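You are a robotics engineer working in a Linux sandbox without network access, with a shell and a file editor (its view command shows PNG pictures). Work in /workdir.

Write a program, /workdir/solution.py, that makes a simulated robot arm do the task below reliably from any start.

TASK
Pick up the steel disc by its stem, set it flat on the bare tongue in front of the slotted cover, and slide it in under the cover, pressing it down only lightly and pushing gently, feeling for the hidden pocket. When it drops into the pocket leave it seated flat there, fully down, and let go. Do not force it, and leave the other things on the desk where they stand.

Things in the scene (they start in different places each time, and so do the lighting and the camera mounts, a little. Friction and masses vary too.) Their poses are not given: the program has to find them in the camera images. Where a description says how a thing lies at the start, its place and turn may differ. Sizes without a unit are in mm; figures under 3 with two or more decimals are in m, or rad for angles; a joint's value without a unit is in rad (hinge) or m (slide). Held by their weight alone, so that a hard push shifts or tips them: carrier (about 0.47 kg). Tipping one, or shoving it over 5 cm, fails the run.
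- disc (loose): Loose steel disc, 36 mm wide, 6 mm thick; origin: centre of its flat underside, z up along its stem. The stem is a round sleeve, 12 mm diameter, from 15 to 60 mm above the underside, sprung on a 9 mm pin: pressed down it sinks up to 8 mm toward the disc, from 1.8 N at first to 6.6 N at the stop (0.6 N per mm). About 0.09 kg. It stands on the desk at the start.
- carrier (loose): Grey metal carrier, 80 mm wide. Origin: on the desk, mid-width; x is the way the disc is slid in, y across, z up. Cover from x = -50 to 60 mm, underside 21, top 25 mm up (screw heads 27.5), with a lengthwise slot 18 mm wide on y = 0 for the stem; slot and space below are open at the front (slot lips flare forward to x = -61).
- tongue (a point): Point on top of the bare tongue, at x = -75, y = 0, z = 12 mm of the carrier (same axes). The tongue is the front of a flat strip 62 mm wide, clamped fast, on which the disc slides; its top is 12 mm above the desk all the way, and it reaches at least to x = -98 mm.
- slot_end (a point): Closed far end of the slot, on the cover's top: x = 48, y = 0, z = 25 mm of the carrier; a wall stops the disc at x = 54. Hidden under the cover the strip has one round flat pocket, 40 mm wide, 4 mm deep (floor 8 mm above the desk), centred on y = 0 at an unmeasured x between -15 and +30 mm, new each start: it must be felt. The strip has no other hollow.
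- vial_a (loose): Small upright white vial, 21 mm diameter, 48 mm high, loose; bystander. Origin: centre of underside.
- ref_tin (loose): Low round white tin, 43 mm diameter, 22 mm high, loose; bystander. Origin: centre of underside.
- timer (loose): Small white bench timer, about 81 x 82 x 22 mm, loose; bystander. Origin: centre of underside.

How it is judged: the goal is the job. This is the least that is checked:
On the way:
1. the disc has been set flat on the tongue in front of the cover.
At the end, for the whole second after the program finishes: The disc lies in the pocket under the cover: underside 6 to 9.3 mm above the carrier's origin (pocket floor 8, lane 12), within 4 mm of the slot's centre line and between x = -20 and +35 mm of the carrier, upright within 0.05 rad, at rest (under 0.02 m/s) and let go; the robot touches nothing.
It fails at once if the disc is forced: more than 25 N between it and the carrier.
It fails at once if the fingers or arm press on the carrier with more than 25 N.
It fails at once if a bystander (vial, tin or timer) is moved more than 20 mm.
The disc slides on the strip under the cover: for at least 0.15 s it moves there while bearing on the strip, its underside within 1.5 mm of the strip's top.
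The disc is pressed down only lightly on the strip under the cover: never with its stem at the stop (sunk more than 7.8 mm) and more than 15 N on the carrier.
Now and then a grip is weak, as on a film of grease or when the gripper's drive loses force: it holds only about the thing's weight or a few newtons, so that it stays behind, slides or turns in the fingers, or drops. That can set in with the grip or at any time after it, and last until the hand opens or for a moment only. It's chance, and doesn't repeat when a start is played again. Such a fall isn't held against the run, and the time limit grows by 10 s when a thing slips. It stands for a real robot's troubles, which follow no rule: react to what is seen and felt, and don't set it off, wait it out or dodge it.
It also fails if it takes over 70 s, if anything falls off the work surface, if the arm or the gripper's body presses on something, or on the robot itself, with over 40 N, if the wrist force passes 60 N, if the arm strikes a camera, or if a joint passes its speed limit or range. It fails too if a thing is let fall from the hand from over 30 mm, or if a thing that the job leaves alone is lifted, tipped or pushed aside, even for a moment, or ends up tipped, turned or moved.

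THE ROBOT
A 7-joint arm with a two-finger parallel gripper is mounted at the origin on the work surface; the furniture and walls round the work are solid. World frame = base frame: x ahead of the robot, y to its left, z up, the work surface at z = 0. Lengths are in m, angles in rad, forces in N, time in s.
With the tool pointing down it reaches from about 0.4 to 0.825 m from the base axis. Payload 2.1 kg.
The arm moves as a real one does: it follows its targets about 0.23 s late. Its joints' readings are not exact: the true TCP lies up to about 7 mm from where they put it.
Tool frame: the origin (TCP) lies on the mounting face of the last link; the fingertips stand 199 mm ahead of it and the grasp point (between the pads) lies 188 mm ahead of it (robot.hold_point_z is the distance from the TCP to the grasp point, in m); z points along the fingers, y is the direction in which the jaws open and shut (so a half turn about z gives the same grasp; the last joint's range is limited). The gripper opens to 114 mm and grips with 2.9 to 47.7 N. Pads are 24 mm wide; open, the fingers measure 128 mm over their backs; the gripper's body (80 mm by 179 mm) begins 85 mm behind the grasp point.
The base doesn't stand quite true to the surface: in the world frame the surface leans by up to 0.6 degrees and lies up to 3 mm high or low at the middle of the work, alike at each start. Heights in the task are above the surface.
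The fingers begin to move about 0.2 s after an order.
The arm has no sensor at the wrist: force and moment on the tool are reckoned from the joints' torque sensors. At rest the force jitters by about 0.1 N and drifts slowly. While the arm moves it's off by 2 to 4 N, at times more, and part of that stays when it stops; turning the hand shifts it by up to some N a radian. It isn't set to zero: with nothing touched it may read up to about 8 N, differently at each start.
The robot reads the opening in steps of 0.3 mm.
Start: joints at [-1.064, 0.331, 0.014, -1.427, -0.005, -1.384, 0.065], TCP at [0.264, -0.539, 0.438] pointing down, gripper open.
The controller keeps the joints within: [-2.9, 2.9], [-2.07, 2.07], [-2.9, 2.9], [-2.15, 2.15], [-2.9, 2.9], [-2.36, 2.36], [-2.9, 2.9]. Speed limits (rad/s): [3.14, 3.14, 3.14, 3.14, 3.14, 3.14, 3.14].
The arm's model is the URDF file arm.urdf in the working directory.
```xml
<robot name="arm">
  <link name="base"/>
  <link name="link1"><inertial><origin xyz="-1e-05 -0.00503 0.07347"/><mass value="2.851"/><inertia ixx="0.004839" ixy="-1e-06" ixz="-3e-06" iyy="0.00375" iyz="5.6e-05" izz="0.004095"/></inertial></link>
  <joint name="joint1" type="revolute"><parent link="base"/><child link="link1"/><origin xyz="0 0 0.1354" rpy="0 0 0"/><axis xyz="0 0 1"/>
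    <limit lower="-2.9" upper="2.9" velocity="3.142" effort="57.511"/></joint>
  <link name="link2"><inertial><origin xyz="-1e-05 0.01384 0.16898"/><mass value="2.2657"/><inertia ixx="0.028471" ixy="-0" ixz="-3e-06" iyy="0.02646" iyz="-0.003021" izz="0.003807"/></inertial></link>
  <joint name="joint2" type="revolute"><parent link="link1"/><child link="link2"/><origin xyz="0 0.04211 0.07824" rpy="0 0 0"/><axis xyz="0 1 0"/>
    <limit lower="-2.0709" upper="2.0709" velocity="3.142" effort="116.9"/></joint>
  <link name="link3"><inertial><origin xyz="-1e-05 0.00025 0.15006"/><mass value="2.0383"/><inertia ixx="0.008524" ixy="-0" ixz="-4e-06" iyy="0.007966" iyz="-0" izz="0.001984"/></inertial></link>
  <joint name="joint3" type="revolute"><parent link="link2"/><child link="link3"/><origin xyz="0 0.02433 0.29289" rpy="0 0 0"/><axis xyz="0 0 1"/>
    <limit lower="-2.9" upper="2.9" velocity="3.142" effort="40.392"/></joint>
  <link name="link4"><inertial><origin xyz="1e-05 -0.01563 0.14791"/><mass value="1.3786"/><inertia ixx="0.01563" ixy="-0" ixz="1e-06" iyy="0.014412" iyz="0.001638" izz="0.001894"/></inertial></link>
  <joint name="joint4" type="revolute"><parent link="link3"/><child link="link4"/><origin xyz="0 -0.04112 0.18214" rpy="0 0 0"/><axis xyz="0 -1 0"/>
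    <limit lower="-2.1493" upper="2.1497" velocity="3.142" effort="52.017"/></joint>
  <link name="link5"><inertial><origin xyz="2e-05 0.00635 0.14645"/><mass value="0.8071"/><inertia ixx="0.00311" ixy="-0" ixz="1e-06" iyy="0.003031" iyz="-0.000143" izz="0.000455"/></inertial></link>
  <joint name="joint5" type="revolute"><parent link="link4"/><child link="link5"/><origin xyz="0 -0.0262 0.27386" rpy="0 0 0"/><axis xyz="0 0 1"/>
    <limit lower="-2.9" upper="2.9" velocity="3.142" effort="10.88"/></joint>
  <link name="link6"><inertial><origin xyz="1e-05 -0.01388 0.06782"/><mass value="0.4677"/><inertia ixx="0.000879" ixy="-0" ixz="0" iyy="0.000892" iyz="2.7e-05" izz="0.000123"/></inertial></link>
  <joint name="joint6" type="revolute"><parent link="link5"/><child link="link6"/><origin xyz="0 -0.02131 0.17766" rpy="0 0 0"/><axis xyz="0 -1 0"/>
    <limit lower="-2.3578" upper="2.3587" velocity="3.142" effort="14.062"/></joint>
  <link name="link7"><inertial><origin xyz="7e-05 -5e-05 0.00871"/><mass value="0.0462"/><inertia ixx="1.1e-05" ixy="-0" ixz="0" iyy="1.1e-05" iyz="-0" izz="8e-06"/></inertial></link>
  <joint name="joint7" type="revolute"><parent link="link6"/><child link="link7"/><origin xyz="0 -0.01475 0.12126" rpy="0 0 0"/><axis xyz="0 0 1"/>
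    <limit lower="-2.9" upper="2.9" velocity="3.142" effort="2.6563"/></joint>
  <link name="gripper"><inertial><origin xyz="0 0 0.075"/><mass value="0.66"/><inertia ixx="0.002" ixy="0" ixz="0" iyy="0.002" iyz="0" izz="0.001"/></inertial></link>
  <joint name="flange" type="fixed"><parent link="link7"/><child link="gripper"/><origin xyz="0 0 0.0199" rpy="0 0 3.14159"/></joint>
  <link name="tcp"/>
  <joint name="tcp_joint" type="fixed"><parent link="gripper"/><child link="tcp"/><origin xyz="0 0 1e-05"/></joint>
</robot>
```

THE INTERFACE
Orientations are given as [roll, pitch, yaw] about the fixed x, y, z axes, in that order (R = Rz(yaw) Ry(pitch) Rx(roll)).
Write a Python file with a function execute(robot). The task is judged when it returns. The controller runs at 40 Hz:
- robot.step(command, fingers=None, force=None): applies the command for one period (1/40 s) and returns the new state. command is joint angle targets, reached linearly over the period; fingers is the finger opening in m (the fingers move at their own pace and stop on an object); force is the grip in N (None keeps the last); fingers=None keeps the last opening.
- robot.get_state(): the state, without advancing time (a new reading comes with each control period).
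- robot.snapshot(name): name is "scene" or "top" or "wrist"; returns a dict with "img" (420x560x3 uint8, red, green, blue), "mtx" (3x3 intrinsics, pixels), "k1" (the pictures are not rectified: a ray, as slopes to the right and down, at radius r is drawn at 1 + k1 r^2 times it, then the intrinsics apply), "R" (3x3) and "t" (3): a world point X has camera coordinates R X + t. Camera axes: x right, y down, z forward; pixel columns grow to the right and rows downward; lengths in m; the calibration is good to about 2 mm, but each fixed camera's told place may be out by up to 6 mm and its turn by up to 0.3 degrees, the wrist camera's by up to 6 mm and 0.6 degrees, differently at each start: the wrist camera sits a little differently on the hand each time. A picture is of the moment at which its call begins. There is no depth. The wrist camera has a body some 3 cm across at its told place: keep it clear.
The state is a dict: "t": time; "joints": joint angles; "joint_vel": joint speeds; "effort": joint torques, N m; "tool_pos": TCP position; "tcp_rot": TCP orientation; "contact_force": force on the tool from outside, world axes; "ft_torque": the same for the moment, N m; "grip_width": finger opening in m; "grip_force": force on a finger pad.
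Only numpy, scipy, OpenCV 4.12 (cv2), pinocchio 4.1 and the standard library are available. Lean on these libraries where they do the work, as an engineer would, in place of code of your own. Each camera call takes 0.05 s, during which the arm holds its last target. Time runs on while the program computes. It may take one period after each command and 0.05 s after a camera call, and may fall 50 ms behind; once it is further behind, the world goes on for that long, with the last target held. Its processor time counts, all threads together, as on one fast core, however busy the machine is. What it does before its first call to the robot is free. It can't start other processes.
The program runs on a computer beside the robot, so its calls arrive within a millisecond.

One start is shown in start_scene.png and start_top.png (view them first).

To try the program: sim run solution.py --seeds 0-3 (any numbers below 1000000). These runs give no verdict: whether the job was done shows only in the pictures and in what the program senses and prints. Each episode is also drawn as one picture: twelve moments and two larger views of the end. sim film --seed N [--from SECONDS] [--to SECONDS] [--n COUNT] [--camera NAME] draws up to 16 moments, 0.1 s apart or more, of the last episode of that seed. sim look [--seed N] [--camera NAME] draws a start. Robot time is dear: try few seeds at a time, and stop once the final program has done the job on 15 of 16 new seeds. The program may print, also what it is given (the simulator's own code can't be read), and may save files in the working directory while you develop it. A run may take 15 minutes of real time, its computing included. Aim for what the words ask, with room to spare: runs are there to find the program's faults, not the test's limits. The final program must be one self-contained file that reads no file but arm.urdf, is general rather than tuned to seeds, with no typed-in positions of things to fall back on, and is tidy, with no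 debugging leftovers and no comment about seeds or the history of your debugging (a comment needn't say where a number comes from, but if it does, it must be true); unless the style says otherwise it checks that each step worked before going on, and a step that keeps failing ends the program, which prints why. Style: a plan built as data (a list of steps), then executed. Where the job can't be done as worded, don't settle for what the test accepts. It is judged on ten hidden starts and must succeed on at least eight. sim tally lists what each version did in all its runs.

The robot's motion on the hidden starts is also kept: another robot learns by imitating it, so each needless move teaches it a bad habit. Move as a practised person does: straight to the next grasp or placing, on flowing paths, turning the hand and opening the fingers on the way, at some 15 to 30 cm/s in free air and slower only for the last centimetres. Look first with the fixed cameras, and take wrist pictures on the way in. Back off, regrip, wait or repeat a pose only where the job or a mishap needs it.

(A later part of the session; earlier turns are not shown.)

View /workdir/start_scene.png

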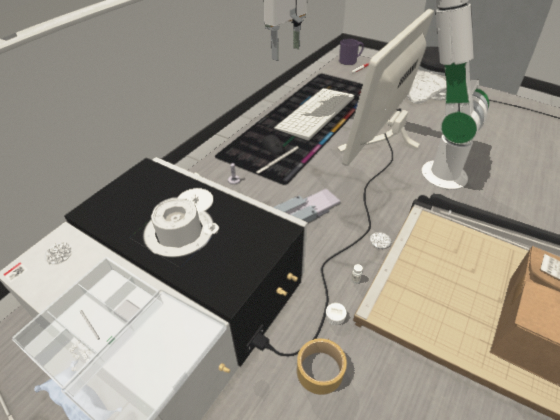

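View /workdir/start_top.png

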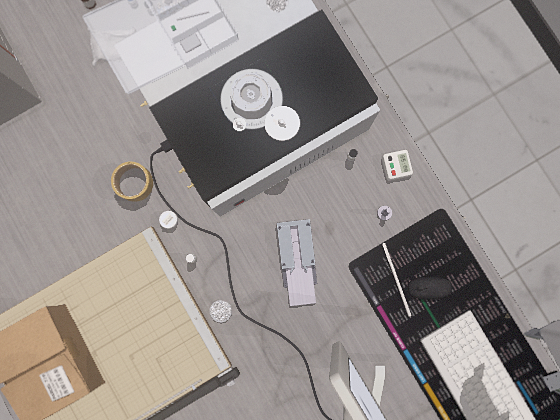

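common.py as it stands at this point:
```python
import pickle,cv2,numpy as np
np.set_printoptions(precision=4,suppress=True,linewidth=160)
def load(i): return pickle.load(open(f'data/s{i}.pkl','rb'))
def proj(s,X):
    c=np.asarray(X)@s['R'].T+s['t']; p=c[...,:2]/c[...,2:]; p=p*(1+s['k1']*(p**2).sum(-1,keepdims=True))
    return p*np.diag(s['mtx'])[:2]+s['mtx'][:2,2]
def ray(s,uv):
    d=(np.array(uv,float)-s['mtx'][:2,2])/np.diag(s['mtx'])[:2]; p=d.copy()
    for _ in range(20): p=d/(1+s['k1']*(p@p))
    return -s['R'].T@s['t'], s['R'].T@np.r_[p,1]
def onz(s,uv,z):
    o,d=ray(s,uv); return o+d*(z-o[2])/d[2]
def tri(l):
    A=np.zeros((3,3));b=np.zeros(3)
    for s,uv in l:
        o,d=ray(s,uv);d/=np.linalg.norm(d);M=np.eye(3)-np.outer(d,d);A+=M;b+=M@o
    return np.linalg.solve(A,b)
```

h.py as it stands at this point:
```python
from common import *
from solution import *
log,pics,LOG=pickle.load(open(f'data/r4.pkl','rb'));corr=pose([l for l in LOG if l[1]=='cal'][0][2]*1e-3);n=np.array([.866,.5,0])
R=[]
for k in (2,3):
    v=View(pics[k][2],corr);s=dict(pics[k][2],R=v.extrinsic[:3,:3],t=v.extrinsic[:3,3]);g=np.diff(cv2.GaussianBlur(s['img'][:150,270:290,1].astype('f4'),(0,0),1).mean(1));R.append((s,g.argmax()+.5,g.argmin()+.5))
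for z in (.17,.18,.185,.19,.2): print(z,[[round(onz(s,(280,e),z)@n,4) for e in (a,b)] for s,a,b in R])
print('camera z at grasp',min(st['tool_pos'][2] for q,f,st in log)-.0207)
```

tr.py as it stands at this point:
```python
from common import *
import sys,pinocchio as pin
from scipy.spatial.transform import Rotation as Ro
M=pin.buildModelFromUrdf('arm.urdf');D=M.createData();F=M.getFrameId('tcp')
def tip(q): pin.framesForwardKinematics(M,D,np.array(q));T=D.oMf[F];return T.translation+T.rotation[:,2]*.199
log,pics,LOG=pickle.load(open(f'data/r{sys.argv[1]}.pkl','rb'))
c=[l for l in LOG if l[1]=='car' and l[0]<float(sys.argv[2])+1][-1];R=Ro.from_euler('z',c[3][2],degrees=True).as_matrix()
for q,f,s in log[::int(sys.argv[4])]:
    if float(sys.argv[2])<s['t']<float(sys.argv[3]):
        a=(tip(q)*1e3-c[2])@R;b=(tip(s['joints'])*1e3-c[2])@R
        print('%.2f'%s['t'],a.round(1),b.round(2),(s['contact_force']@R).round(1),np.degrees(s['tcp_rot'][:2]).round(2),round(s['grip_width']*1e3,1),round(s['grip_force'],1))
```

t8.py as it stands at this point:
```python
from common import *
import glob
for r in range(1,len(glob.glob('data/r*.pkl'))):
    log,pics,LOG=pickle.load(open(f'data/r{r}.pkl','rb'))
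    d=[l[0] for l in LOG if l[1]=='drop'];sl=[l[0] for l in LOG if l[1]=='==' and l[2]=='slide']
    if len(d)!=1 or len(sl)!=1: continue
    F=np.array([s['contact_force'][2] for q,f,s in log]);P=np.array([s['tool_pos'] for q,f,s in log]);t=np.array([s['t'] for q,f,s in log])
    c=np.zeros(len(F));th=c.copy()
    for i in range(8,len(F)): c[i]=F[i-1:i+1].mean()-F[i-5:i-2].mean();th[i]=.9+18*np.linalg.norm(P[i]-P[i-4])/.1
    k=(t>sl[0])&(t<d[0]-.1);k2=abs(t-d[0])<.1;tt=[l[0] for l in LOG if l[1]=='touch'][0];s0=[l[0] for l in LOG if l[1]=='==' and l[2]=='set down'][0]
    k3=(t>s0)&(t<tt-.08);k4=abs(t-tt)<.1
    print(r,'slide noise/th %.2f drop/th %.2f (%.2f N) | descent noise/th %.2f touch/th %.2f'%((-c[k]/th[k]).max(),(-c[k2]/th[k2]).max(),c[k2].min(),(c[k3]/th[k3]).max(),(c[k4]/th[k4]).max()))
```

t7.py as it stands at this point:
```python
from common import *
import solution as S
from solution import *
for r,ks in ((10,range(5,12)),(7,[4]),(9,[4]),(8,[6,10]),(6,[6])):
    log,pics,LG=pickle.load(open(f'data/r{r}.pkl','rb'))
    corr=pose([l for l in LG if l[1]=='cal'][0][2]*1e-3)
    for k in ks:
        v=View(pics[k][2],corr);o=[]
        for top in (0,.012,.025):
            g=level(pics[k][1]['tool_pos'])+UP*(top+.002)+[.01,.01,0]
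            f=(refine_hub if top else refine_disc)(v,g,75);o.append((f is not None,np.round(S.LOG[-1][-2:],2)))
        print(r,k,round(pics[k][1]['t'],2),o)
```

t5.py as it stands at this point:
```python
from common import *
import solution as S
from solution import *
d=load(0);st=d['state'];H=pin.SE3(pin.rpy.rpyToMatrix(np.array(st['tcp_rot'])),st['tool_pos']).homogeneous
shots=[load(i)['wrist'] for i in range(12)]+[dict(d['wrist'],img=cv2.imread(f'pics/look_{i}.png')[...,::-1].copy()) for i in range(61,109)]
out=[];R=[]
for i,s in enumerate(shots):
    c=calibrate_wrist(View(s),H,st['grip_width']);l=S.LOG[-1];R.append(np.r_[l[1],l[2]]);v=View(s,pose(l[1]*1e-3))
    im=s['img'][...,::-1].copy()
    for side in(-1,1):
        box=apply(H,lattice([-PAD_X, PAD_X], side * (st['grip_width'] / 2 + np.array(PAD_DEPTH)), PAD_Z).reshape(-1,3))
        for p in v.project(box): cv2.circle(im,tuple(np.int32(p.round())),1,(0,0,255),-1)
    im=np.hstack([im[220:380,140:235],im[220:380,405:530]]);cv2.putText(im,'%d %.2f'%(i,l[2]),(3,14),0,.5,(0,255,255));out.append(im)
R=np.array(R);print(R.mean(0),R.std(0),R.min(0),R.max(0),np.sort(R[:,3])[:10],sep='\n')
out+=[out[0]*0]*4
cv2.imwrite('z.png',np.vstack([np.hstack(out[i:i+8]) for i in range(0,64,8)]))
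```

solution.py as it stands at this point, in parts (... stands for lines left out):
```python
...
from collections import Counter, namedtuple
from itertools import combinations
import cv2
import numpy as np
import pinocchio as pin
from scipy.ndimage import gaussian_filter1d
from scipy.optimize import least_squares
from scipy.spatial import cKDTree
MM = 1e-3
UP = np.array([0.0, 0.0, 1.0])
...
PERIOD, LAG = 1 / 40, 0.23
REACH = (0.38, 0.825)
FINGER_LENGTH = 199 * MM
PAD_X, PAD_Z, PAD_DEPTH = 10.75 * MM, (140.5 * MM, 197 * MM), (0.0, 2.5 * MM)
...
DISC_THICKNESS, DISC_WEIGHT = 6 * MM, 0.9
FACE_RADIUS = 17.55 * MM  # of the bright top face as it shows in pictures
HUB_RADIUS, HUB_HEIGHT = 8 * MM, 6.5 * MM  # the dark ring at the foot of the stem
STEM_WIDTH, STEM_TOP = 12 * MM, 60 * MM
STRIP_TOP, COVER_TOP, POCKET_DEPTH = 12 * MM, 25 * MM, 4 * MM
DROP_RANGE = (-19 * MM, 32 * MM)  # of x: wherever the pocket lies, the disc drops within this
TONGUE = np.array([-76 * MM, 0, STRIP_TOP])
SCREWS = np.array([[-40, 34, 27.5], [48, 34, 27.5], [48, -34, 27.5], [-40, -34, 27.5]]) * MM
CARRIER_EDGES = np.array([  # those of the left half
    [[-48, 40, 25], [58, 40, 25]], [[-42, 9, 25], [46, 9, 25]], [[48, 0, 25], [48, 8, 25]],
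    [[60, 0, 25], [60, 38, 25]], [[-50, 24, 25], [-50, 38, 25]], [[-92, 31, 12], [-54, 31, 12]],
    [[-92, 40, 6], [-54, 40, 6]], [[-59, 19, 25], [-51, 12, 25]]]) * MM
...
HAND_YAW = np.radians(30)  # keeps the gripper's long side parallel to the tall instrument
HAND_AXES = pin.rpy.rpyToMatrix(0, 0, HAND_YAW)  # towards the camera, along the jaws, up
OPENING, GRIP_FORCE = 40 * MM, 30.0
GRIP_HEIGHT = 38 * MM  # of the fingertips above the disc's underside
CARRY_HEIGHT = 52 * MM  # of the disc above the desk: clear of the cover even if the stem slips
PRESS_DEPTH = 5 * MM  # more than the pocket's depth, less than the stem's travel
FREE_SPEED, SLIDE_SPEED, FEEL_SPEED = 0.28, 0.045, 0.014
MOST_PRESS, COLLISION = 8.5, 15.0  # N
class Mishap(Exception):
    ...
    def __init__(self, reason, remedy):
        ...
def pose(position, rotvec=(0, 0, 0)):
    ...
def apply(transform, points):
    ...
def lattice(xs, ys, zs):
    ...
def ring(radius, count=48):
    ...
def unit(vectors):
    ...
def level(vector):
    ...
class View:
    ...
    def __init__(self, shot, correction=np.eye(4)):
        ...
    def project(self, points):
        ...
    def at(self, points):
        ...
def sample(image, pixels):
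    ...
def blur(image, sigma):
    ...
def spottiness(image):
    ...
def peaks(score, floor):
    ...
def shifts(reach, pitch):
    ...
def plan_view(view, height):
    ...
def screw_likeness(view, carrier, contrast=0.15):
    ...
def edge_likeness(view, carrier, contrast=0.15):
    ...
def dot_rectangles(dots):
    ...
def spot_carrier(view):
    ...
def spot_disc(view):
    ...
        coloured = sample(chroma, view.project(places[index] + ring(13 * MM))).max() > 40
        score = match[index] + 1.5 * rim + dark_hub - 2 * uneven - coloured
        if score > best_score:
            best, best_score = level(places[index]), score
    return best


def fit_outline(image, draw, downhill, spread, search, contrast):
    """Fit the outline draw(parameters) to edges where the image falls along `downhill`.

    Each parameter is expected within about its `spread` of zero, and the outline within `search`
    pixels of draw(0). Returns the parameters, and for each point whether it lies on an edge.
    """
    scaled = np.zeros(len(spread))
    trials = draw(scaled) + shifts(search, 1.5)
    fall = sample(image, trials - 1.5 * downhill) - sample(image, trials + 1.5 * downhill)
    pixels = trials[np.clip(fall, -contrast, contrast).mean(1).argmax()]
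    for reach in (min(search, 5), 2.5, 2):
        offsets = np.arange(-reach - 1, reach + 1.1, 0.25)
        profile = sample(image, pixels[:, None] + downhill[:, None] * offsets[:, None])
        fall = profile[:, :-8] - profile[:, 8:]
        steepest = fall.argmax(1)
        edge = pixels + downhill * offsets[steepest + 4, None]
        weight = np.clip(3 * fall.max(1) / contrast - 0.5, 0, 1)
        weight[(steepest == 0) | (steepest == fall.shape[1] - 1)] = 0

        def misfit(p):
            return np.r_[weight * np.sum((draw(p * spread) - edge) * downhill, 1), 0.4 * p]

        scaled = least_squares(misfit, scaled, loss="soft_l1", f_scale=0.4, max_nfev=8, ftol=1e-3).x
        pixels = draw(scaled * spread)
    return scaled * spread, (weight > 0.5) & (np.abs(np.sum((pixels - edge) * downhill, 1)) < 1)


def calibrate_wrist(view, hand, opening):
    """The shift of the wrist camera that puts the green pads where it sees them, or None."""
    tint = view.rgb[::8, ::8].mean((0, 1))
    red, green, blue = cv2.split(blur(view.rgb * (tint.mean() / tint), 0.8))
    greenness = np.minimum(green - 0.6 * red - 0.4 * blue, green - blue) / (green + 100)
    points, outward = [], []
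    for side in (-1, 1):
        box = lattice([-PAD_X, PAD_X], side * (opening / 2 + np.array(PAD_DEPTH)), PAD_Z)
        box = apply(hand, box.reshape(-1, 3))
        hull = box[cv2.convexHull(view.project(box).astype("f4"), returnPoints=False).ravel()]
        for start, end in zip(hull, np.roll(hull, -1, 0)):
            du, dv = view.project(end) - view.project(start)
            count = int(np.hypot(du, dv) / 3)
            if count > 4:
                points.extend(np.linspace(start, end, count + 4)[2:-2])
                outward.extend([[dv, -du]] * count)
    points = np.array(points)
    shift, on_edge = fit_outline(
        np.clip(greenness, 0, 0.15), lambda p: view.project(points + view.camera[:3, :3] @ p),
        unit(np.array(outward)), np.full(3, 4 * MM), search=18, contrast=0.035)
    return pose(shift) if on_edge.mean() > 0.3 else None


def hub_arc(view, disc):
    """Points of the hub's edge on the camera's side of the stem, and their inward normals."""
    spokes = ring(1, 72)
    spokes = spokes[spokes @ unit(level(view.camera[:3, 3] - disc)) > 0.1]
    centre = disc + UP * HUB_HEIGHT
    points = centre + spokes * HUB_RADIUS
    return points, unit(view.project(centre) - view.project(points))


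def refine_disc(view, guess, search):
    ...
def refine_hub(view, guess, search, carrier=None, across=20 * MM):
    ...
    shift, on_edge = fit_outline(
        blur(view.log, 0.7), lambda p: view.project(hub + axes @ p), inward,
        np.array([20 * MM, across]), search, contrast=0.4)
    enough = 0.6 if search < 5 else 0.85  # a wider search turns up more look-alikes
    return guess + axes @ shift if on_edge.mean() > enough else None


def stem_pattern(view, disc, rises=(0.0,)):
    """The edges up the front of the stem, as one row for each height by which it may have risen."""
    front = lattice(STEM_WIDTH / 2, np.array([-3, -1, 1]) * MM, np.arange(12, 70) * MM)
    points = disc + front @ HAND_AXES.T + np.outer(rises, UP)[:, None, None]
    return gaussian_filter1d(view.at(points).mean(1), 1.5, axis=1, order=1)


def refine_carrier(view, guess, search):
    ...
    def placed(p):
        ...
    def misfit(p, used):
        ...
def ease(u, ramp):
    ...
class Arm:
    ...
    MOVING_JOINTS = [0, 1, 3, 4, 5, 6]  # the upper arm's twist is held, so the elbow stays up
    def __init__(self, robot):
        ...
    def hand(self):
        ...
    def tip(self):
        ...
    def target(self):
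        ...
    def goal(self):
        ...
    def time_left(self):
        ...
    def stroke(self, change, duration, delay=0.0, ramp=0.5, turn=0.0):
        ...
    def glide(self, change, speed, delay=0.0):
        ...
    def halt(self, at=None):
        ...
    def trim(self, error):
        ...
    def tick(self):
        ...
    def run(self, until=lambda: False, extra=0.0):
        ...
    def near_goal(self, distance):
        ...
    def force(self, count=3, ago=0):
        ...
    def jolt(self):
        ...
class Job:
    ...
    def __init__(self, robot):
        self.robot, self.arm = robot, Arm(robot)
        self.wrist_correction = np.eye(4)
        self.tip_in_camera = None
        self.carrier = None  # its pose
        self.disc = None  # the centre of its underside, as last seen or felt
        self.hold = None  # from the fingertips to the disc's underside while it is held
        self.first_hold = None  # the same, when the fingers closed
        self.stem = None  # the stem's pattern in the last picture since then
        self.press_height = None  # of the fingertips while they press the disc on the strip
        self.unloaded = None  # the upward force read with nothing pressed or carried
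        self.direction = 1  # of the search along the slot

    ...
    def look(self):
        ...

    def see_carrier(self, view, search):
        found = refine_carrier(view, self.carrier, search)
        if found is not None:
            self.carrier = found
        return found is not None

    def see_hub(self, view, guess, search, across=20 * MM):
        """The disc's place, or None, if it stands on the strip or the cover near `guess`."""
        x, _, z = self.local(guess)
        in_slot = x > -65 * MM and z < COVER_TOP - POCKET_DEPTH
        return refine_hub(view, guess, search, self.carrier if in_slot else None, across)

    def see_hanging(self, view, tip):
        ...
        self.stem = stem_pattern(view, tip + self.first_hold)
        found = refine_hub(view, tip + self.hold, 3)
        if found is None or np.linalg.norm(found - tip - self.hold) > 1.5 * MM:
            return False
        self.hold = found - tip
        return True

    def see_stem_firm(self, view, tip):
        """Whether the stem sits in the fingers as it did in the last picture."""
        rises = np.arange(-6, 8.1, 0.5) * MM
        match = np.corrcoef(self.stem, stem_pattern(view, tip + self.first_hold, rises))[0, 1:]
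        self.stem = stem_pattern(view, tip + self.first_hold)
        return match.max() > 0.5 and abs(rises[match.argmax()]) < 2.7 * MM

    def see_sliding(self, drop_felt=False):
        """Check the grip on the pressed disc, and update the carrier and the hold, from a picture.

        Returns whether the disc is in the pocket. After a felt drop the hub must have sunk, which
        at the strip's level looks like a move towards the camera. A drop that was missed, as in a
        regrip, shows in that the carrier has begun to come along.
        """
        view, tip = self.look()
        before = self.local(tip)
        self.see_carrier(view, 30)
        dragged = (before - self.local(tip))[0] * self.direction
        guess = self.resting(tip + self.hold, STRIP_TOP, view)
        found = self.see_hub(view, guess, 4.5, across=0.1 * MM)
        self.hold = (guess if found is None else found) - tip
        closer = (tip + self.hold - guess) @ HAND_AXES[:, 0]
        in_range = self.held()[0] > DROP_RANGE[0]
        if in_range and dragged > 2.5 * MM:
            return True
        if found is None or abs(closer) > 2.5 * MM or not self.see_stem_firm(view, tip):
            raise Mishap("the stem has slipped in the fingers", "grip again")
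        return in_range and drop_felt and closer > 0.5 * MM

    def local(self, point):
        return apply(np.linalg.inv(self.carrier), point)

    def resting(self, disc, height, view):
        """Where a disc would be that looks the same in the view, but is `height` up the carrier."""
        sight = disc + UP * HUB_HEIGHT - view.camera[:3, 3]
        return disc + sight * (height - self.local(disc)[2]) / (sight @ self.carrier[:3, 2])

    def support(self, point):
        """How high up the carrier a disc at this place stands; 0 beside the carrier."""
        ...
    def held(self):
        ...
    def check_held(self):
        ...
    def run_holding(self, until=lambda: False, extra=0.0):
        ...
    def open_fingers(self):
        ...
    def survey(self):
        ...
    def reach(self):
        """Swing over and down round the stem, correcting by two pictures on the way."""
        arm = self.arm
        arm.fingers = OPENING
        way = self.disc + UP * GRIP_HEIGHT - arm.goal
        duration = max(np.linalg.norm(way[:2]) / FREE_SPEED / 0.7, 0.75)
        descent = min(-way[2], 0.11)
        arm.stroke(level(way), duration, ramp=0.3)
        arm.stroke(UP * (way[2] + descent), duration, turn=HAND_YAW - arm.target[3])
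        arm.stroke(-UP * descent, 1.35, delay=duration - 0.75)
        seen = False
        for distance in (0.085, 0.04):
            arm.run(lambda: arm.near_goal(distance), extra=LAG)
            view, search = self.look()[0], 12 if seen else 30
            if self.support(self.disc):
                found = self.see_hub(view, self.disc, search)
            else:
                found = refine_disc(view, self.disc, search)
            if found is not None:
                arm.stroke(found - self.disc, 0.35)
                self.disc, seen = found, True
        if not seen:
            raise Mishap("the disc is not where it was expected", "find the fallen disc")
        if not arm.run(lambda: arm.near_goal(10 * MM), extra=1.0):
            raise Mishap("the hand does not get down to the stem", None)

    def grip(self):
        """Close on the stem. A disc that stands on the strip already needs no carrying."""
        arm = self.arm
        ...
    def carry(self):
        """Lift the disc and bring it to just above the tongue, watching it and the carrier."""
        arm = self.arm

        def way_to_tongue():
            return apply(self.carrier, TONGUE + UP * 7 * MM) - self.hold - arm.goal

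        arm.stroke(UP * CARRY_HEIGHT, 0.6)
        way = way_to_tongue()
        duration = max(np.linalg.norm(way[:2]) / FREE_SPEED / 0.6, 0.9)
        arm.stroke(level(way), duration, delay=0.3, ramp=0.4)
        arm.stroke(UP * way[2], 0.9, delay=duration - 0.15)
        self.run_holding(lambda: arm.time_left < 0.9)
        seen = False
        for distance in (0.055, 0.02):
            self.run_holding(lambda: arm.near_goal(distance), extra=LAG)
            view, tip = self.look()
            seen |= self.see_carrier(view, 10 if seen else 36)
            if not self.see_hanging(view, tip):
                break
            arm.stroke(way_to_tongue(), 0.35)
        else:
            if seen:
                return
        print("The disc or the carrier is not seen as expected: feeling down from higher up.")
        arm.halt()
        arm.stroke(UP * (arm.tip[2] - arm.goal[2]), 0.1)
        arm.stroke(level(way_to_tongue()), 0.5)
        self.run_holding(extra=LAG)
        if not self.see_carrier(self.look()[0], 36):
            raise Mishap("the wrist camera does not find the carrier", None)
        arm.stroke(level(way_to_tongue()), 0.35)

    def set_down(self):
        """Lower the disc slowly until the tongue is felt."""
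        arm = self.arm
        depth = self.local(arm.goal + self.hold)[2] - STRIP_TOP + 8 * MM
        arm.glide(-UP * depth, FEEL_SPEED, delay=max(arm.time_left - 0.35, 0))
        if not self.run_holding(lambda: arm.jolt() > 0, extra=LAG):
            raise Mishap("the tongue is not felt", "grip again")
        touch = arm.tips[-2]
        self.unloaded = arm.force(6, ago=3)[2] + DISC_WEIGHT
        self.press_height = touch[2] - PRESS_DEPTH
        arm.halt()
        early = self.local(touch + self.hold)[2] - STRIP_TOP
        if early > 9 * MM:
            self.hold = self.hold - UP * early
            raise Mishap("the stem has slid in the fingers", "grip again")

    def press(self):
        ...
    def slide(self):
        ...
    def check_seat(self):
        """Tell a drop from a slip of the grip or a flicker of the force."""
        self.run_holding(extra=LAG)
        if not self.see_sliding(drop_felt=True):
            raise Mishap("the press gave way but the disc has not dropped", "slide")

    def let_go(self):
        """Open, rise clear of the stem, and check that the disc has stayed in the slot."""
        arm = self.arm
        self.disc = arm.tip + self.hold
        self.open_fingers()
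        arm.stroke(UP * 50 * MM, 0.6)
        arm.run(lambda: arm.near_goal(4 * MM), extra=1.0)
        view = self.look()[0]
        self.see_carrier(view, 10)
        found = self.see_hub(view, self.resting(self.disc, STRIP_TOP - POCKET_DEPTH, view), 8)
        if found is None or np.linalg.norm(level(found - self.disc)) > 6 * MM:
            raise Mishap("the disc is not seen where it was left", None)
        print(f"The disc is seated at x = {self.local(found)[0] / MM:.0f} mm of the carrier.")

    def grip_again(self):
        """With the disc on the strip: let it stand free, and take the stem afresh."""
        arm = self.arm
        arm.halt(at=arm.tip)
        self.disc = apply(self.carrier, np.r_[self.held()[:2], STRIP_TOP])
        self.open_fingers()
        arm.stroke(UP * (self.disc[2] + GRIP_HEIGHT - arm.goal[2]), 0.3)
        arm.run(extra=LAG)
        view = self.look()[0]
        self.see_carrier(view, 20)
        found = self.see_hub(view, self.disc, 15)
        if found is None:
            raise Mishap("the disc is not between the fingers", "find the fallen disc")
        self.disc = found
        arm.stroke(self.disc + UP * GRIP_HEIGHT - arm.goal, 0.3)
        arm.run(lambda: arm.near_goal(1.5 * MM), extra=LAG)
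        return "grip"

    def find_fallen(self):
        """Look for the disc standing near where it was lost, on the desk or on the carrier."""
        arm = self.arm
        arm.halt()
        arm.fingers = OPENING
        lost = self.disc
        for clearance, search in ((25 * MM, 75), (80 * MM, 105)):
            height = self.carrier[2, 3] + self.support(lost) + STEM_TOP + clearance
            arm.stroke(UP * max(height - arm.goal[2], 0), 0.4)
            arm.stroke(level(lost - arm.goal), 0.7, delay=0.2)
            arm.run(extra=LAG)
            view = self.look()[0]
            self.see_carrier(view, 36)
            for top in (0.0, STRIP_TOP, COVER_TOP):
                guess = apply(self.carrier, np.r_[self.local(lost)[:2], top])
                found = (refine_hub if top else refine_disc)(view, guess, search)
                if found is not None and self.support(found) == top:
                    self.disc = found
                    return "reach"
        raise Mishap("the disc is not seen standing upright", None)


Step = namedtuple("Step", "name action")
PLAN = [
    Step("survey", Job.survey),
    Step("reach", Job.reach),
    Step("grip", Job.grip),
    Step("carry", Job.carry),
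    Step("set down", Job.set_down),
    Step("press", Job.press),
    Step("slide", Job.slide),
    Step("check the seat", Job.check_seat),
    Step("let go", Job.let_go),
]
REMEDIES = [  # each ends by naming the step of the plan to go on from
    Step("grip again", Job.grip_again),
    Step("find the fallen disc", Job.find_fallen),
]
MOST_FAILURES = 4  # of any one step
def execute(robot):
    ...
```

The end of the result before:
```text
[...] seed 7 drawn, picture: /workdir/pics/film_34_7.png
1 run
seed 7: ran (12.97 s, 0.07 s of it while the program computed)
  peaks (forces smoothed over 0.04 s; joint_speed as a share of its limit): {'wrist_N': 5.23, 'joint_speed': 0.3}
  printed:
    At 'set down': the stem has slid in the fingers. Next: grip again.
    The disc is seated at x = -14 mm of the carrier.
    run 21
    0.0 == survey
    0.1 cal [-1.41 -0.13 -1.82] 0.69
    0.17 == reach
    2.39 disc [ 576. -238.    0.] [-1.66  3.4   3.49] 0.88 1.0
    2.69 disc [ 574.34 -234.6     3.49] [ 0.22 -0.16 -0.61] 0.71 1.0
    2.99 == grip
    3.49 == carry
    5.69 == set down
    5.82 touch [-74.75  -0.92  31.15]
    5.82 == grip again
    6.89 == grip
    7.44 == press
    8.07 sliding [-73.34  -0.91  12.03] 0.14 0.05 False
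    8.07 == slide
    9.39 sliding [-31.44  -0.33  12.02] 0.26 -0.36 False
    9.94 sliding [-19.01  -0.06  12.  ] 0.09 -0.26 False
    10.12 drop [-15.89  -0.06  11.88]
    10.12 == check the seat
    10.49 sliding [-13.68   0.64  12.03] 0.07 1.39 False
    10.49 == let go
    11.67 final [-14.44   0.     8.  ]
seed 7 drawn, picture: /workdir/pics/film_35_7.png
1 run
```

```bash
cd /workdir; grep -n -i -E "LOG\b|seed" solution.py | grep -v -E "\.log|log3"; md5sum solution.py; for s in 77 274 288; do sim run solution.py --seeds $s; done; sim run solution.py --seeds 1000-1004
```

```text
107:        """Log brightness at world points."""
87f431f1b2d91a123ba2e01b1280c218  solution.py
seed 77: ran (13.25 s)
  peaks (forces smoothed over 0.04 s; joint_speed as a share of its limit): {'wrist_N': 4.99, 'joint_speed': 0.22}
  printed:
    The disc is seated at x = -1 mm of the carrier.
seed 77 drawn, picture: /workdir/pics/film_36_77.png
1 run
seed 274: ran (12.95 s)
  peaks (forces smoothed over 0.04 s; joint_speed as a share of its limit): {'wrist_N': 5.3, 'joint_speed': 0.23}
  printed:
    The disc is seated at x = -6 mm of the carrier.
seed 274 drawn, picture: /workdir/pics/film_37_274.png
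1 run
seed 288: ran (12.2 s)
  peaks (forces smoothed over 0.04 s; joint_speed as a share of its limit): {'wrist_N': 5.22, 'joint_speed': 0.27}
  printed:
    The disc is seated at x = -7 mm of the carrier.
seed 288 drawn, picture: /workdir/pics/film_38_288.png
1 run
seed 1000: ran (13.12 s)
  peaks (forces smoothed over 0.04 s; joint_speed as a share of its limit): {'wrist_N': 5.18, 'joint_speed': 0.25}
  printed:
    The disc is seated at x = -1 mm of the carrier.
seed 1001: ran (11.4 s)
  peaks (forces smoothed over 0.04 s; joint_speed as a share of its limit): {'wrist_N': 5.37, 'joint_speed': 0.25}
  printed:
    The disc is seated at x = -12 mm of the carrier.
seed 1002: ran (12.77 s, 0.07 s of it while the program computed)
  peaks (forces smoothed over 0.04 s; joint_speed as a share of its limit): {'wrist_N': 5.16, 'joint_speed': 0.35}
  printed:
    The disc is seated at x = -5 mm of the carrier.
seed 1003: ran (26.18 s, 0.18 s of it while the program computed)
  peaks (forces smoothed over 0.04 s; joint_speed as a share of its limit): {'wrist_N': 5.29, 'joint_speed': 0.28}
  printed:
    At 'slide': the stem has slipped in the fingers. Next: grip again.
    At 'press': the stem has slipped in the fingers. Next: grip again.
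    At 'grip again': the disc is not between the fingers. Next: find the fallen disc.
    At 'press': the stem has slipped in the fingers. Next: grip again.
    At 'slide': the stem has slipped in the fingers. Next: grip again.
    At 'grip again': the disc is not between the fingers. Next: find the fallen disc.
    Giving up at 'find the fallen disc': the disc is not seen standing upright.
seed 1004: ran (12.9 s, 0.05 s of it while the program computed)
  peaks (forces smoothed over 0.04 s; joint_speed as a share of its limit): {'wrist_N': 5.36, 'joint_speed': 0.26}
  printed:
    The disc is seated at x = 5 mm of the carrier.
seed 1000 drawn, picture: /workdir/pics/film_43_1000.png
seed 1001 drawn, picture: /workdir/pics/film_43_1001.png
seed 1002 drawn, picture: /workdir/pics/film_43_1002.png
seed 1003 drawn, picture: /workdir/pics/film_43_1003.png
seed 1004 drawn, picture: /workdir/pics/film_43_1004.png
5 run
```

```bash
cd /workdir; cat logged.py harness.py > dev.py; sim run dev.py --seeds 1003 | grep -v " car \["; cat > h.py <<'E'
from common import *
import sys
log,pics,LOG=pickle.load(open(f'data/r{sys.argv[1]}.pkl','rb'))
ims=[]
for n,s,p in pics[3:]:
    im=cv2.convertScaleAbs(cv2.resize(p['img'][170:290,255:355,::-1],None,fx=3.6,fy=3.6,interpolation=cv2.INTER_CUBIC),alpha=1.3);cv2.putText(im,'%.2f'%s['t'],(5,25),0,.8,(0,0,255),2);ims.append(im)
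ims=ims[:20];ims+=[ims[0]*0]*(-len(ims)%5)
cv2.imwrite('z.png',np.vstack([np.hstack(ims[i:i+5]) for i in range(0,len(ims),5)]))
E
python3 h.py 22
```

View /workdir/z.png

```text
seed 1003: ran (13.58 s, 0.26 s of it while the program computed)
  peaks (forces smoothed over 0.04 s; joint_speed as a share of its limit): {'wrist_N': 5.27, 'joint_speed': 0.28}
  printed:
    At 'slide': the stem has slipped in the fingers. Next: grip again.
    At 'grip again': the disc is not between the fingers. Next: find the fallen disc.
    Giving up at 'find the fallen disc': the disc is not seen standing upright.
    run 22
    0.0 == survey
    0.1 cal [0.39 1.75 0.74] 0.73
    0.16 == reach
    2.48 disc [ 562. -200.    0.] [-0.68  0.16  5.31] 0.82 1.0
    2.76 disc [ 561.32 -199.84    5.31] [ 0.35 -0.24 -0.29] 0.75 1.0
    3.06 == grip
    3.56 == carry
    5.23 hub [0.01 0.76] 0.94 33
    5.66 hub [ 0.02 -0.08] 0.88 33
    5.66 == set down
    6.36 touch [-75.89  -0.19  14.2 ]
    6.36 == press
    6.78 hub [ 0.35 -0.2 ] 0.73 33
    6.78 sliding [-75.66  -0.32  12.  ] 0.18 0.35 False
    6.78 stem 0.5 0.94
    6.78 == slide
    8.16 hub [-0.69  0.03] 1.0 12
    8.16 sliding [-31.25  -0.32  12.01] 0.08 -0.69 False
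    8.16 stem 0.0 0.96
    8.71 hub [ 4.33 -0.06] 0.75 12
    8.71 sliding [-15.42   2.78  12.03] 0.1 4.33 False
    8.71 == grip again
    9.66 hub [-0.78 -0.85] 0.83 12
    9.66 == find the fallen disc
    10.92 disc [485.63   2.3    2.04] [-33.24 -15.52   2.32] 0.24 0.58
    10.92 hub [0.66 2.22] 0.76 33
    10.92 hub [3.68 3.47] 0.64 33
    12.21 disc [485.63   2.32   1.21] [-46.81  42.64 -30.04] 0.32 0.52
    12.21 hub [-5.35 -4.38] 0.64 33
    12.26 hub [-0.58  0.89] 0.88 33
seed 1003 drawn, picture: /workdir/pics/film_44_1003.png
1 run
```

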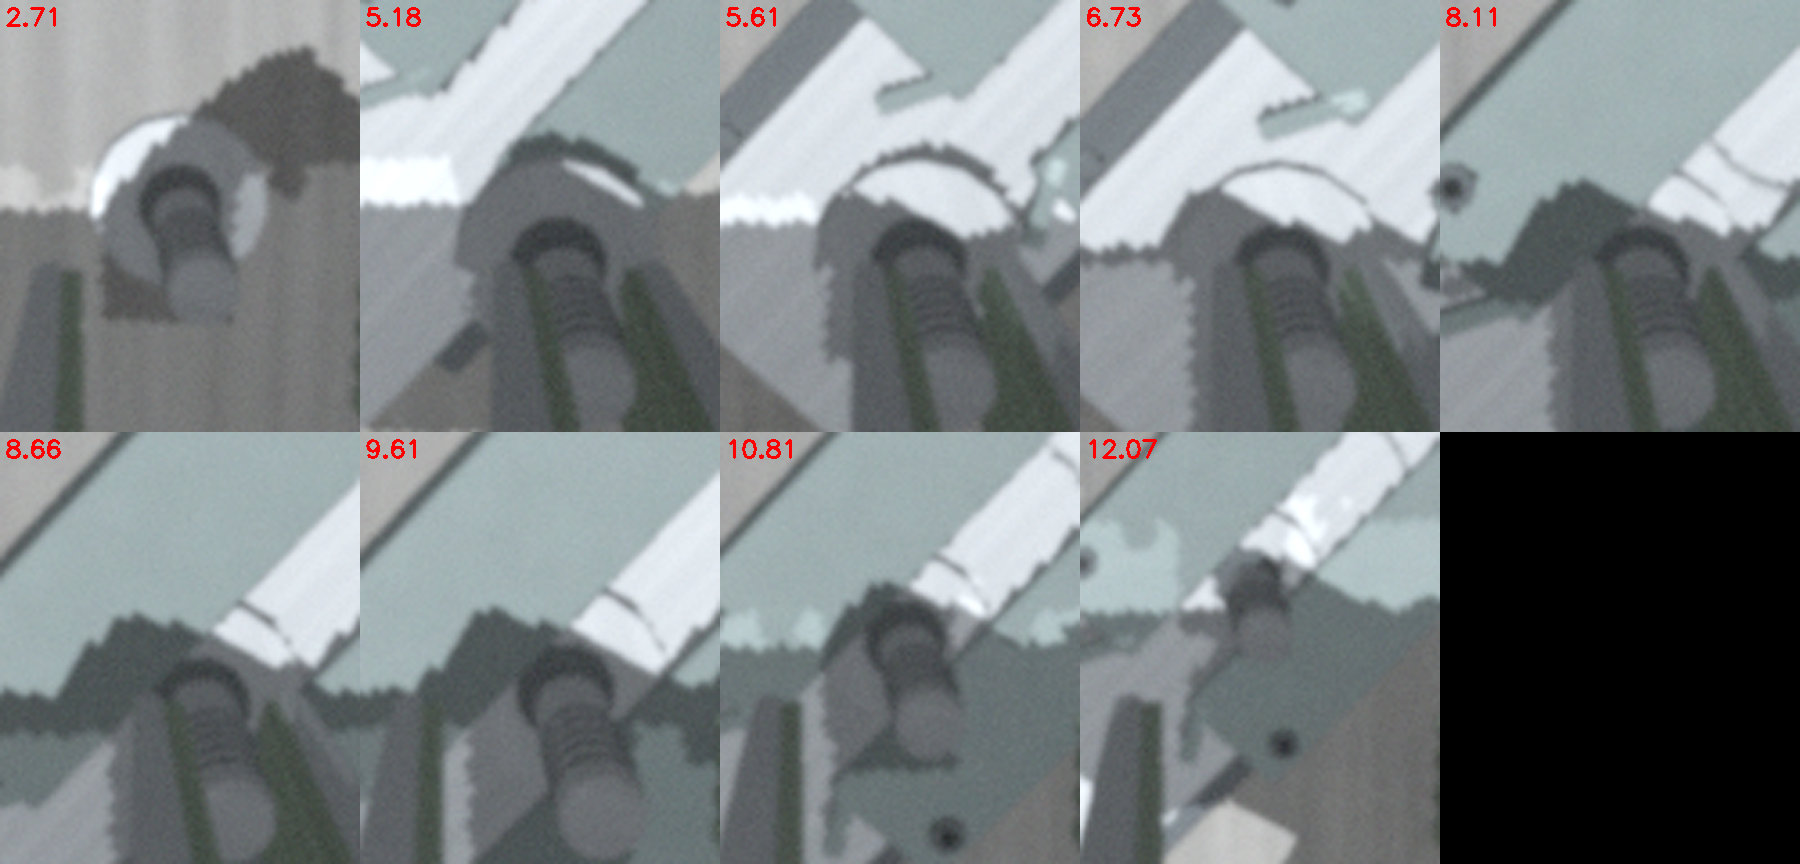

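```bash
cd /workdir; python3 - <<'E'
s=open('logged.py').read()
def rep(a,b,new):
    global s
    i=s.index(a);j=s.index(b,i) if b else len(s);s=s[:i]+new+s[j:]
def sub(a,b):
    global s
    assert s.count(a)==1,a
    s=s.replace(a,b)
rep('def fit_outline','        def misfit(p):\n            return np.r_[weight','''def fit_outline(image, draw, downhill, spread, search, slack, contrast):
    """Fit the outline draw(parameters) to edges where the image falls along `downhill`.

    Each parameter is expected within about its `spread` of zero, the outline within `search`
    pixels of draw(0), and each point within `slack` more. A fall counts only up to `contrast`,
    so that a shadow's edge cannot outweigh the one that is sought.
    Returns the parameters, and for each point whether it lies on an edge.
    """
    scaled = np.zeros(len(spread))
    moves = shifts(search, min(search / 4, 1.5))
    trials = draw(scaled) + moves
    fall = sample(image, trials - downhill) - sample(image, trials + downhill)
    distance = np.linalg.norm(moves[:, 0], axis=1) / search
    pixels = trials[(np.clip(fall / contrast, -1, 1).mean(1) - 0.1 * distance).argmax()]
    for reach in (slack, min(slack, 2), 1.5):
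        offsets = np.arange(-reach - 1.25, reach + 1.3, 0.25)
        profile = sample(image, pixels[:, None] + downhill[:, None] * offsets[:, None])
        fall = profile[:, :-8] - profile[:, 8:]
        fall = fall[:, 1:-1] * (fall[:, 1:-1] >= np.maximum(fall[:, :-2], fall[:, 2:]))
        edge = pixels + downhill * offsets[fall.argmax(1) + 5, None]
        weight = np.clip(3 * fall.max(1) / contrast - 0.5, 0, 1)

''')
sub("search=18, contrast=0.035","search=18, slack=5, contrast=0.035")
rep('def hub_arc','def stem_pattern','''def front_arc(view, centre, radius):
    """Points of a level circle on the camera's side, and their outward normals in the picture."""
    spokes = ring(radius, 72)
    points = centre + spokes[unit(spokes) @ unit(level(view.camera[:3, 3] - centre)) > 0.1]
    return points, unit(view.project(points) - view.project(centre))


def hub_edge(view, disc, carrier=None):
    """The hub's edge and the way it darkens; with a carrier, what shows of it through the slot."""
    points, outward = front_arc(view, disc + UP * HUB_HEIGHT, HUB_RADIUS)
    if carrier is not None:
        showing = np.abs((points - disc) @ carrier[:3, 1] + 2 * MM) < 6.5 * MM
        points, outward = points[showing], outward[showing]
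    return points, -outward


def fit_edges(view, edges, spread, search, slack):
    """The shift, in world axes, that fits the (points, downhill) edges; and the share of each seen.

    `spread` is the shift expected along each of the hand's axes.
    """
    points, downhill = (np.vstack(parts) for parts in zip(*edges))
    shift, on_edge = fit_outline(
        blur(view.log, 0.7), lambda p: view.project(points + HAND_AXES @ p), downhill,
        np.array(spread) * MM, search, slack, contrast=0.15)
    parts = np.split(on_edge, np.cumsum([len(edge[0]) for edge in edges])[:-1])
    LOG.append(('fit', search, shift * 1e3, np.array([part.mean() for part in parts])))
    return HAND_AXES @ shift, [part.mean() for part in parts]


def find_on_desk(view, guess, search):
    """The disc's place from its rim and hub in a wrist picture, or None. `search` is in pixels."""
    rim = guess + UP * DISC_THICKNESS + ring(FACE_RADIUS, 72)
    outward = unit(view.project(rim) - view.project(rim.mean(0)))
    shift, seen = fit_edges(view, [(rim, outward), hub_edge(view, guess)], (20, 20, 3), search, 3)
    return guess + shift if min(seen) > 0.45 and abs(shift[2]) < 12 * MM else None


def find_on_carrier(view, guess, search, carrier=None):
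    """The same from the hub and the stem's top, for the rim does not show on the carrier."""
    edges = [hub_edge(view, guess, carrier), front_arc(view, guess + UP * STEM_TOP, STEM_WIDTH / 2)]
    shift, seen = fit_edges(view, edges, (20, 20, 0.1), search, 2)
    return guess + shift if min(seen) > 0.5 and sum(seen) > 1.35 else None


def track_hub(view, guess, sideways, carrier=None):
    """The held disc's place from the hub's edge nearest the guess, or None. `sideways` is in mm."""
    shift, seen = fit_edges(view, [hub_edge(view, guess, carrier)], (3, sideways, 0.01), 1.5, 1.5)
    return guess + shift if seen[0] > 0.55 else None


''')
rep('    def see_hub','    def see_stem_firm','''    def cover_over(self, disc):
        """The carrier's pose if the disc is under its cover, else None."""
        x, _, z = self.local(disc)
        return self.carrier if x > -65 * MM and z < COVER_TOP - POCKET_DEPTH else None

    def see_standing(self, view, guess, search):
        """The place of the disc if it stands free near `guess`, else None."""
        if self.support(guess):
            return find_on_carrier(view, guess, search, self.cover_over(guess))
        return find_on_desk(view, guess, search)

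    def see_hanging(self, view, tip):
        """Whether the carried disc still hangs in the fingers as it was taken."""
        self.stem = stem_pattern(view, tip + self.first_hold)
        found = track_hub(view, tip + self.hold, sideways=1)
        if found is None or np.linalg.norm(found - tip - self.hold) > 1.5 * MM:
            return False
        self.hold = found - tip
        return True

''')
rep('    def see_sliding','    def local','''    def see_sliding(self, drop_felt=False):
        """Check the grip on the pressed disc, and update the carrier and the hold, from a picture.

        Returns whether the disc is in the pocket. A felt drop counts unless the hub is seen not to
        have sunk. A drop that was missed, as in a regrip, shows in that the carrier comes along.
        """
        view, tip = self.look()
        before = self.local(tip)
        self.see_carrier(view, 30)
        dragged = (before - self.local(tip))[0] * self.direction
        self.hold = self.resting(tip + self.hold, STRIP_TOP, view) - tip
        in_range = self.held()[0] > DROP_RANGE[0]
        if in_range and dragged > 2.5 * MM:
            return True
        if not self.see_stem_firm(view, tip):
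            raise Mishap("the stem has slipped in the fingers", "grip again")
        guess = tip + self.hold - UP * (POCKET_DEPTH if drop_felt else 0)
        found = track_hub(view, guess, 0.1, self.cover_over(guess))
        ahead = 0.0 if found is None else (found - guess) @ HAND_AXES[:, 0]
        LOG.append(('sliding', self.held() * 1e3, dragged * 1e3, ahead * 1e3, found is None))
        if drop_felt:
            return in_range and ahead > -0.75 * MM  # had it not sunk, it would seem 1.3 mm behind
        if found is not None and abs(ahead) < 0.8 * MM:
            self.hold = found - tip
        return False

''')
rep("            view, search = self.look()[0], 12","            if found is not None:\n                arm.stroke(found","            found = self.see_standing(self.look()[0], self.disc, 12 if seen else 30)\n")
sub("found = self.see_hub(view, self.resting(self.disc, STRIP_TOP - POCKET_DEPTH, view), 8)","found = self.see_standing(view, self.disc - UP * POCKET_DEPTH, 8)")
sub("found = self.see_hub(view, self.disc, 15)","found = self.see_standing(view, self.disc, 15)")
sub("(refine_hub if top else refine_disc)","(find_on_carrier if top else find_on_desk)")
sub("        self.stem = None  #","        self.shifted = False  # whether it has been seen to shift in the fingers since then\n        self.stem = None  #")
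sub("in the last picture since then\n        self.press","in the last picture\n        self.press")
rep("        seen = False\n        for distance in (0.055","    def set_down",'''        seen = False
        for distance in (0.055, 0.02):
            self.run_holding(lambda: arm.near_goal(distance), extra=LAG)
            view, tip = self.look()
            seen |= self.see_carrier(view, 10 if seen else 36)
            self.shifted = not self.see_hanging(view, tip)
            if self.shifted:  # it may hang lower now: go no further down until over the tongue
                arm.halt()
                arm.stroke(UP * (arm.tip[2] - arm.goal[2]), 0.1)
                arm.stroke(level(way_to_tongue()), 0.5)
                self.run_holding(extra=LAG)
                seen |= self.see_carrier(self.look()[0], 36)
                arm.stroke(level(way_to_tongue()), 0.35)
                break
            arm.stroke(way_to_tongue(), 0.35)
        if not seen:
            raise Mishap("the wrist camera does not find the carrier", None)

''')
sub("        if early > 9 * MM:","        if self.shifted or early > 9 * MM:")
sub("the stem has slid in the fingers","the stem has shifted in the fingers")
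sub('''        if not self.see_sliding(drop_felt''','''        if not self.see_sliding(drop_felt''')
open('logged.py','w').write(s)
E
cat > t12.py <<'E'
from common import *
import logged as S,glob
from logged import *
np.set_printoptions(precision=2);rng=np.random.default_rng(0)
for r in range(3,len(glob.glob('data/r*.pkl'))):
    log,pics,LG=pickle.load(open(f'data/r{r}.pkl','rb'))
    if r==10: continue
    corr=pose([l for l in LG if l[1]=='cal'][0][2]*1e-3);V=lambda t:View([p for p in pics if p[1]['t']<t-.01][-1][2],corr)
    def C(t):
        c=[l for l in LG if l[1]=='car' and l[0]<=t][-1];return pose(c[2]*1e-3,np.radians(c[3]))
    line=[]
    for l in [l for l in LG if l[1]=='disc'][:2]:
        g=(l[2]+l[3])*1e-3;f=find_on_desk(V(l[0]),l[2]*1e-3,30);line.append('desk %s %s'%(None if f is None else ((f-g)*1e3).round(1),S.LOG[-1][-1]))
    print(r,*line)
    tests=[(l[0],apply(C(l[0]),l[2]*1e-3)) for l in LG if l[1]=='final']
    if r==22: tests=[(t,apply(C(t),[-.0185,0,.012])) for t in (9.66,10.92,12.2)]
    for t,g in tests:
        o=[]
        for k in range(8):
            f=find_on_carrier(V(t),g+level(rng.uniform(-4,4,3))*1e-3,15,C(t));o.append(np.r_[(f-g)[:2]*1e3 if f is not None else [99,99],S.LOG[-1][-1]])
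        o=np.array(o);print('   slot',o.min(0),o.max(0))
    sl=[l for l in LG if l[1]=='sliding'];o=[]
    for i,l in enumerate(sl):
        g=apply(C(l[0]),l[2]*1e-3)
        if r==22 and i==2: g=g-HAND_AXES[:,0]*.00433
        for d in (0,1.3):
            f=track_hub(V(l[0]),g+HAND_AXES[:,0]*d*1e-3,.1,C(l[0]) if l[2][0]>-65 else None);o.append('None' if f is None else '%.1f'%((f-g)@HAND_AXES[:,0]*1e3))
        o.append('|')
    print('   track',*o)
log,pics,LG=pickle.load(open(f'data/r10.pkl','rb'));corr=pose([l for l in LG if l[1]=='cal'][0][2]*1e-3)
for k in range(5,12):
    v=View(pics[k][2],corr);o=[]
    for top in (0,.012,.025):
        f=(find_on_carrier if top else find_on_desk)(v,level(pics[k][1]['tool_pos'])+UP*(top+.002),105);o.append((f is not None,S.LOG[-1][-1]))
    print('absent',o)
E
python3 t12.py; grep -v LOG logged.py > solution.py; sed -i 's/import solution as S/import logged as S/; s/from solution/from logged/' t5.py; python3 t5.py
```

```text
3 desk [-0. -0. -0.] [0.97 1.  ] desk [-0. -0. -0.] [0.82 1.  ]
   slot [0.65 0.85 0.43 0.59] [99.   99.    0.73  0.68]
   track 0.0 0.0 | 0.0 0.0 | -0.0 -0.1 | 0.1 0.1 |
4 desk [0.  0.  0.2] [0.79 1.  ] desk [-0.  -0.  -0.2] [0.78 1.  ]
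   slot [99.   99.    0.62  0.47] [99.   99.    0.75  0.59]
   track -0.0 -0.0 | -0.1 -0.1 | -0.0 0.1 | 0.0 0.1 | 0.0 0.0 | 0.1 0.1 |
5 desk [0.  0.  0.2] [0.93 1.  ] desk [-0.  -0.1 -0.2] [0.88 1.  ]
   slot [ 0.29 -0.18  1.    0.82] [ 0.33 -0.14  1.    0.91]
   track 0.0 0.0 | 0.1 0.1 | -0.0 -0.0 | -0.0 -0.0 | 0.0 0.1 | -0.0 0.0 | 0.1 0.1 |
6 desk [-0.  -0.  -0.1] [0.89 1.  ] desk [ 0.  0. -0.] [0.79 1.  ]
   slot [0.22 0.46 1.   0.71] [0.27 0.52 1.   0.76]
   track 0.0 0.0 | 0.0 0.0 | -0.0 0.0 | 0.0 -0.0 | -0.0 -0.0 | 0.0 0.1 |
7 desk [-0.1 -0.  -0.5] [0.92 1.  ] desk [ 0. -0.  0.] [0.72 1.  ]
   slot [ 0.26 -0.04  1.    0.79] [0.33 0.02 1.   0.91]
   track -0.1 -0.0 | 0.0 0.0 | -0.0 -0.0 | -0.0 -0.0 |
8 desk [0.  0.  0.2] [0.89 1.  ] desk [0.  0.  0.1] [0.85 1.  ]
   slot [0.04 0.4  1.   0.71] [0.09 0.47 1.   0.79]
   track -0.0 0.0 | 0.1 0.0 | -0.0 -0.0 | 0.0 0.0 | 0.0 0.0 | 0.0 -0.0 | 0.1 0.1 | 0.0 0.0 | 0.1 0.0 |
9 desk [-0.  -0.  -0.2] [0.89 1.  ] desk [ 0. -0.  0.] [0.85 0.94]
   slot [-0.21 -0.4   1.    0.85] [-0.15 -0.33  1.    0.97]
   track 0.0 0.0 | -0.1 -0.1 | -0.0 -0.0 | -0.0 0.0 | 0.0 0.0 | 0.0 0.0 |
11 desk [-0.  -0.  -0.2] [0.9 1. ] desk [ 0.  -0.   0.1] [0.83 1.  ]
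   slot [0.06 0.39 1.   0.68] [0.09 0.46 1.   0.74]
   track 0.0 0.0 | 0.0 0.0 | 0.0 -0.0 | -0.0 -0.0 | 0.1 0.0 | 0.1 0.1 | -0.0 -0.0 | 0.1 0.1 | 0.0 -0.0 |
12 desk [-0.   0.  -0.1] [0.89 1.  ] desk [-0.  -0.  -0.1] [0.82 1.  ]
   slot [0.31 0.77 0.73 0.88] [0.35 0.85 1.   0.97]
   track 0.0 0.0 | 0.0 0.0 | 0.0 0.0 | 0.0 0.0 |
13 desk [0.  0.  0.4] [0.53 1.  ] desk [0.  0.  0.1] [0.74 1.  ]
   slot [0.09 0.33 1.   0.82] [0.13 0.37 1.   0.85]
   track 0.0 0.0 | -0.1 -0.1 | 0.0 0.0 | -0.1 -0.1 | 0.0 0.0 | -0.0 0.0 |
14 desk [-0. -0. -0.] [1.   0.94] desk [-0.  -0.  -0.1] [0.88 0.94]
   slot [0.09 0.26 1.   0.97] [0.15 0.31 1.   1.  ]
   track -0.0 0.0 | -0.0 -0.0 | -0.0 -0.0 | 0.0 0.0 | -0.0 -0.0 | 0.0 0.0 |
15 desk [-0. -0.  0.] [0.94 1.  ] desk [-0. -0. -0.] [0.85 1.  ]
   slot [-0.19 -0.23  1.    0.85] [-0.15 -0.19  1.    0.97]
   track -0.0 0.0 | 0.0 0.1 | -0.0 -0.0 | -0.0 -0.1 | -0.0 -0.0 | -0.0 0.0 | 0.1 0.1 |
16 desk [0. 0. 0.] [0.96 1.  ] desk [-0.  0. -0.] [0.81 1.  ]
   slot [ 0.15 -0.46  1.    0.79] [ 0.18 -0.43  1.    0.88]
   track 0.0 0.0 | 0.0 0.1 | 0.0 0.0 | 0.0 0.1 |
17 desk [-0.  -0.  -0.3] [0.88 1.  ] desk [-0. -0.  0.] [0.83 0.91]
   slot [ 0.25 -0.38  1.    1.  ] [ 0.28 -0.33  1.    1.  ]
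   track -0.0 -0.0 | -0.0 -0.1 | -0.0 -0.0 | 0.0 0.0 | 0.0 -0.0 | -0.0 0.0 |
18 desk [ 0.  -0.  -0.2] [0.79 1.  ] desk [0.  0.  0.1] [0.83 1.  ]
   slot [ 0.16 -0.23  1.    0.82] [ 0.25 -0.13  1.    0.91]
   track 0.0 -0.0 | -0.0 -0.0 | -0.1 -0.1 | 0.0 0.0 | -0.0 -0.0 | 0.0 0.1 |
19 desk [-0. -0. -0.] [0.93 1.  ] desk [0.  0.  0.3] [0.74 1.  ]
   slot [ 0.02 -0.24  1.    0.76] [ 0.07 -0.12  1.    0.82]
   track -0.0 -0.0 | -0.0 0.0 | -0.0 -0.1 | -0.0 0.0 | -0.0 0.0 | -0.1 -0.1 | -0.0 -0.0 |
20 desk [-0.1 -0.1 -0.9] [0.89 1.  ] desk [0.  0.  0.1] [0.74 1.  ]
   slot [0.38 0.24 1.   0.79] [0.44 0.28 1.   0.85]
   track -0.0 -0.0 | -0.0 -0.0 | -0.0 0.0 | 0.0 0.1 |
21 desk [-0.1 -0.  -0.5] [0.92 1.  ] desk [ 0. -0.  0.] [0.72 1.  ]
   slot [0.39 0.29 0.87 0.76] [0.44 0.36 1.   0.85]
   track -0.0 -0.0 | -0.0 -0.0 | 0.0 0.0 | 0.0 0.0 |
22 desk [-0.1 -0.1 -0.7] [0.82 1.  ] desk [0.  0.  0.3] [0.74 1.  ]
   slot [ 1.66 -0.78  0.42  0.79] [99.   99.    0.54  0.85]
   slot [ 2.51 -0.56  0.83  0.62] [ 2.68 -0.18  0.92  0.7 ]
   slot [ 1.57 -0.26  1.    0.59] [ 1.78 -0.11  1.    0.68]
   track 0.1 0.1 | 0.1 0.1 | 0.1 0.0 |
absent [(False, array([0.29, 0.  ])), (False, array([0.33, 0.61])), (False, array([0.33, 0.7 ]))]
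absent [(False, array([0.31, 0.  ])), (False, array([0.39, 0.55])), (False, array([0.36, 0.7 ]))]
absent [(False, array([0.32, 0.  ])), (False, array([0.36, 0.33])), (False, array([0.58, 0.27]))]
absent [(False, array([0.14, 0.91])), (False, array([0.  , 0.58])), (False, array([0.48, 0.27]))]
absent [(False, array([0.21, 0.7 ])), (False, array([0.24, 0.45])), (False, array([0.21, 0.45]))]
absent [(False, array([0.14, 0.85])), (False, array([0.15, 0.7 ])), (False, array([0.12, 0.73]))]
absent [(False, array([0.07, 0.59])), (False, array([0.53, 0.09])), (False, array([0.12, 0.44]))]
[ 0.224  -0.2516 -0.6449  0.7667]
[2.514  2.8562 2.5058 0.0515]
[-7.0662 -5.9611 -5.6013  0.6299]
[5.5041 6.3762 4.3519 0.8961]
[0.6299 0.6688 0.6688 0.6753 0.6818 0.6818 0.6818 0.6948 0.7013 0.7013]
```

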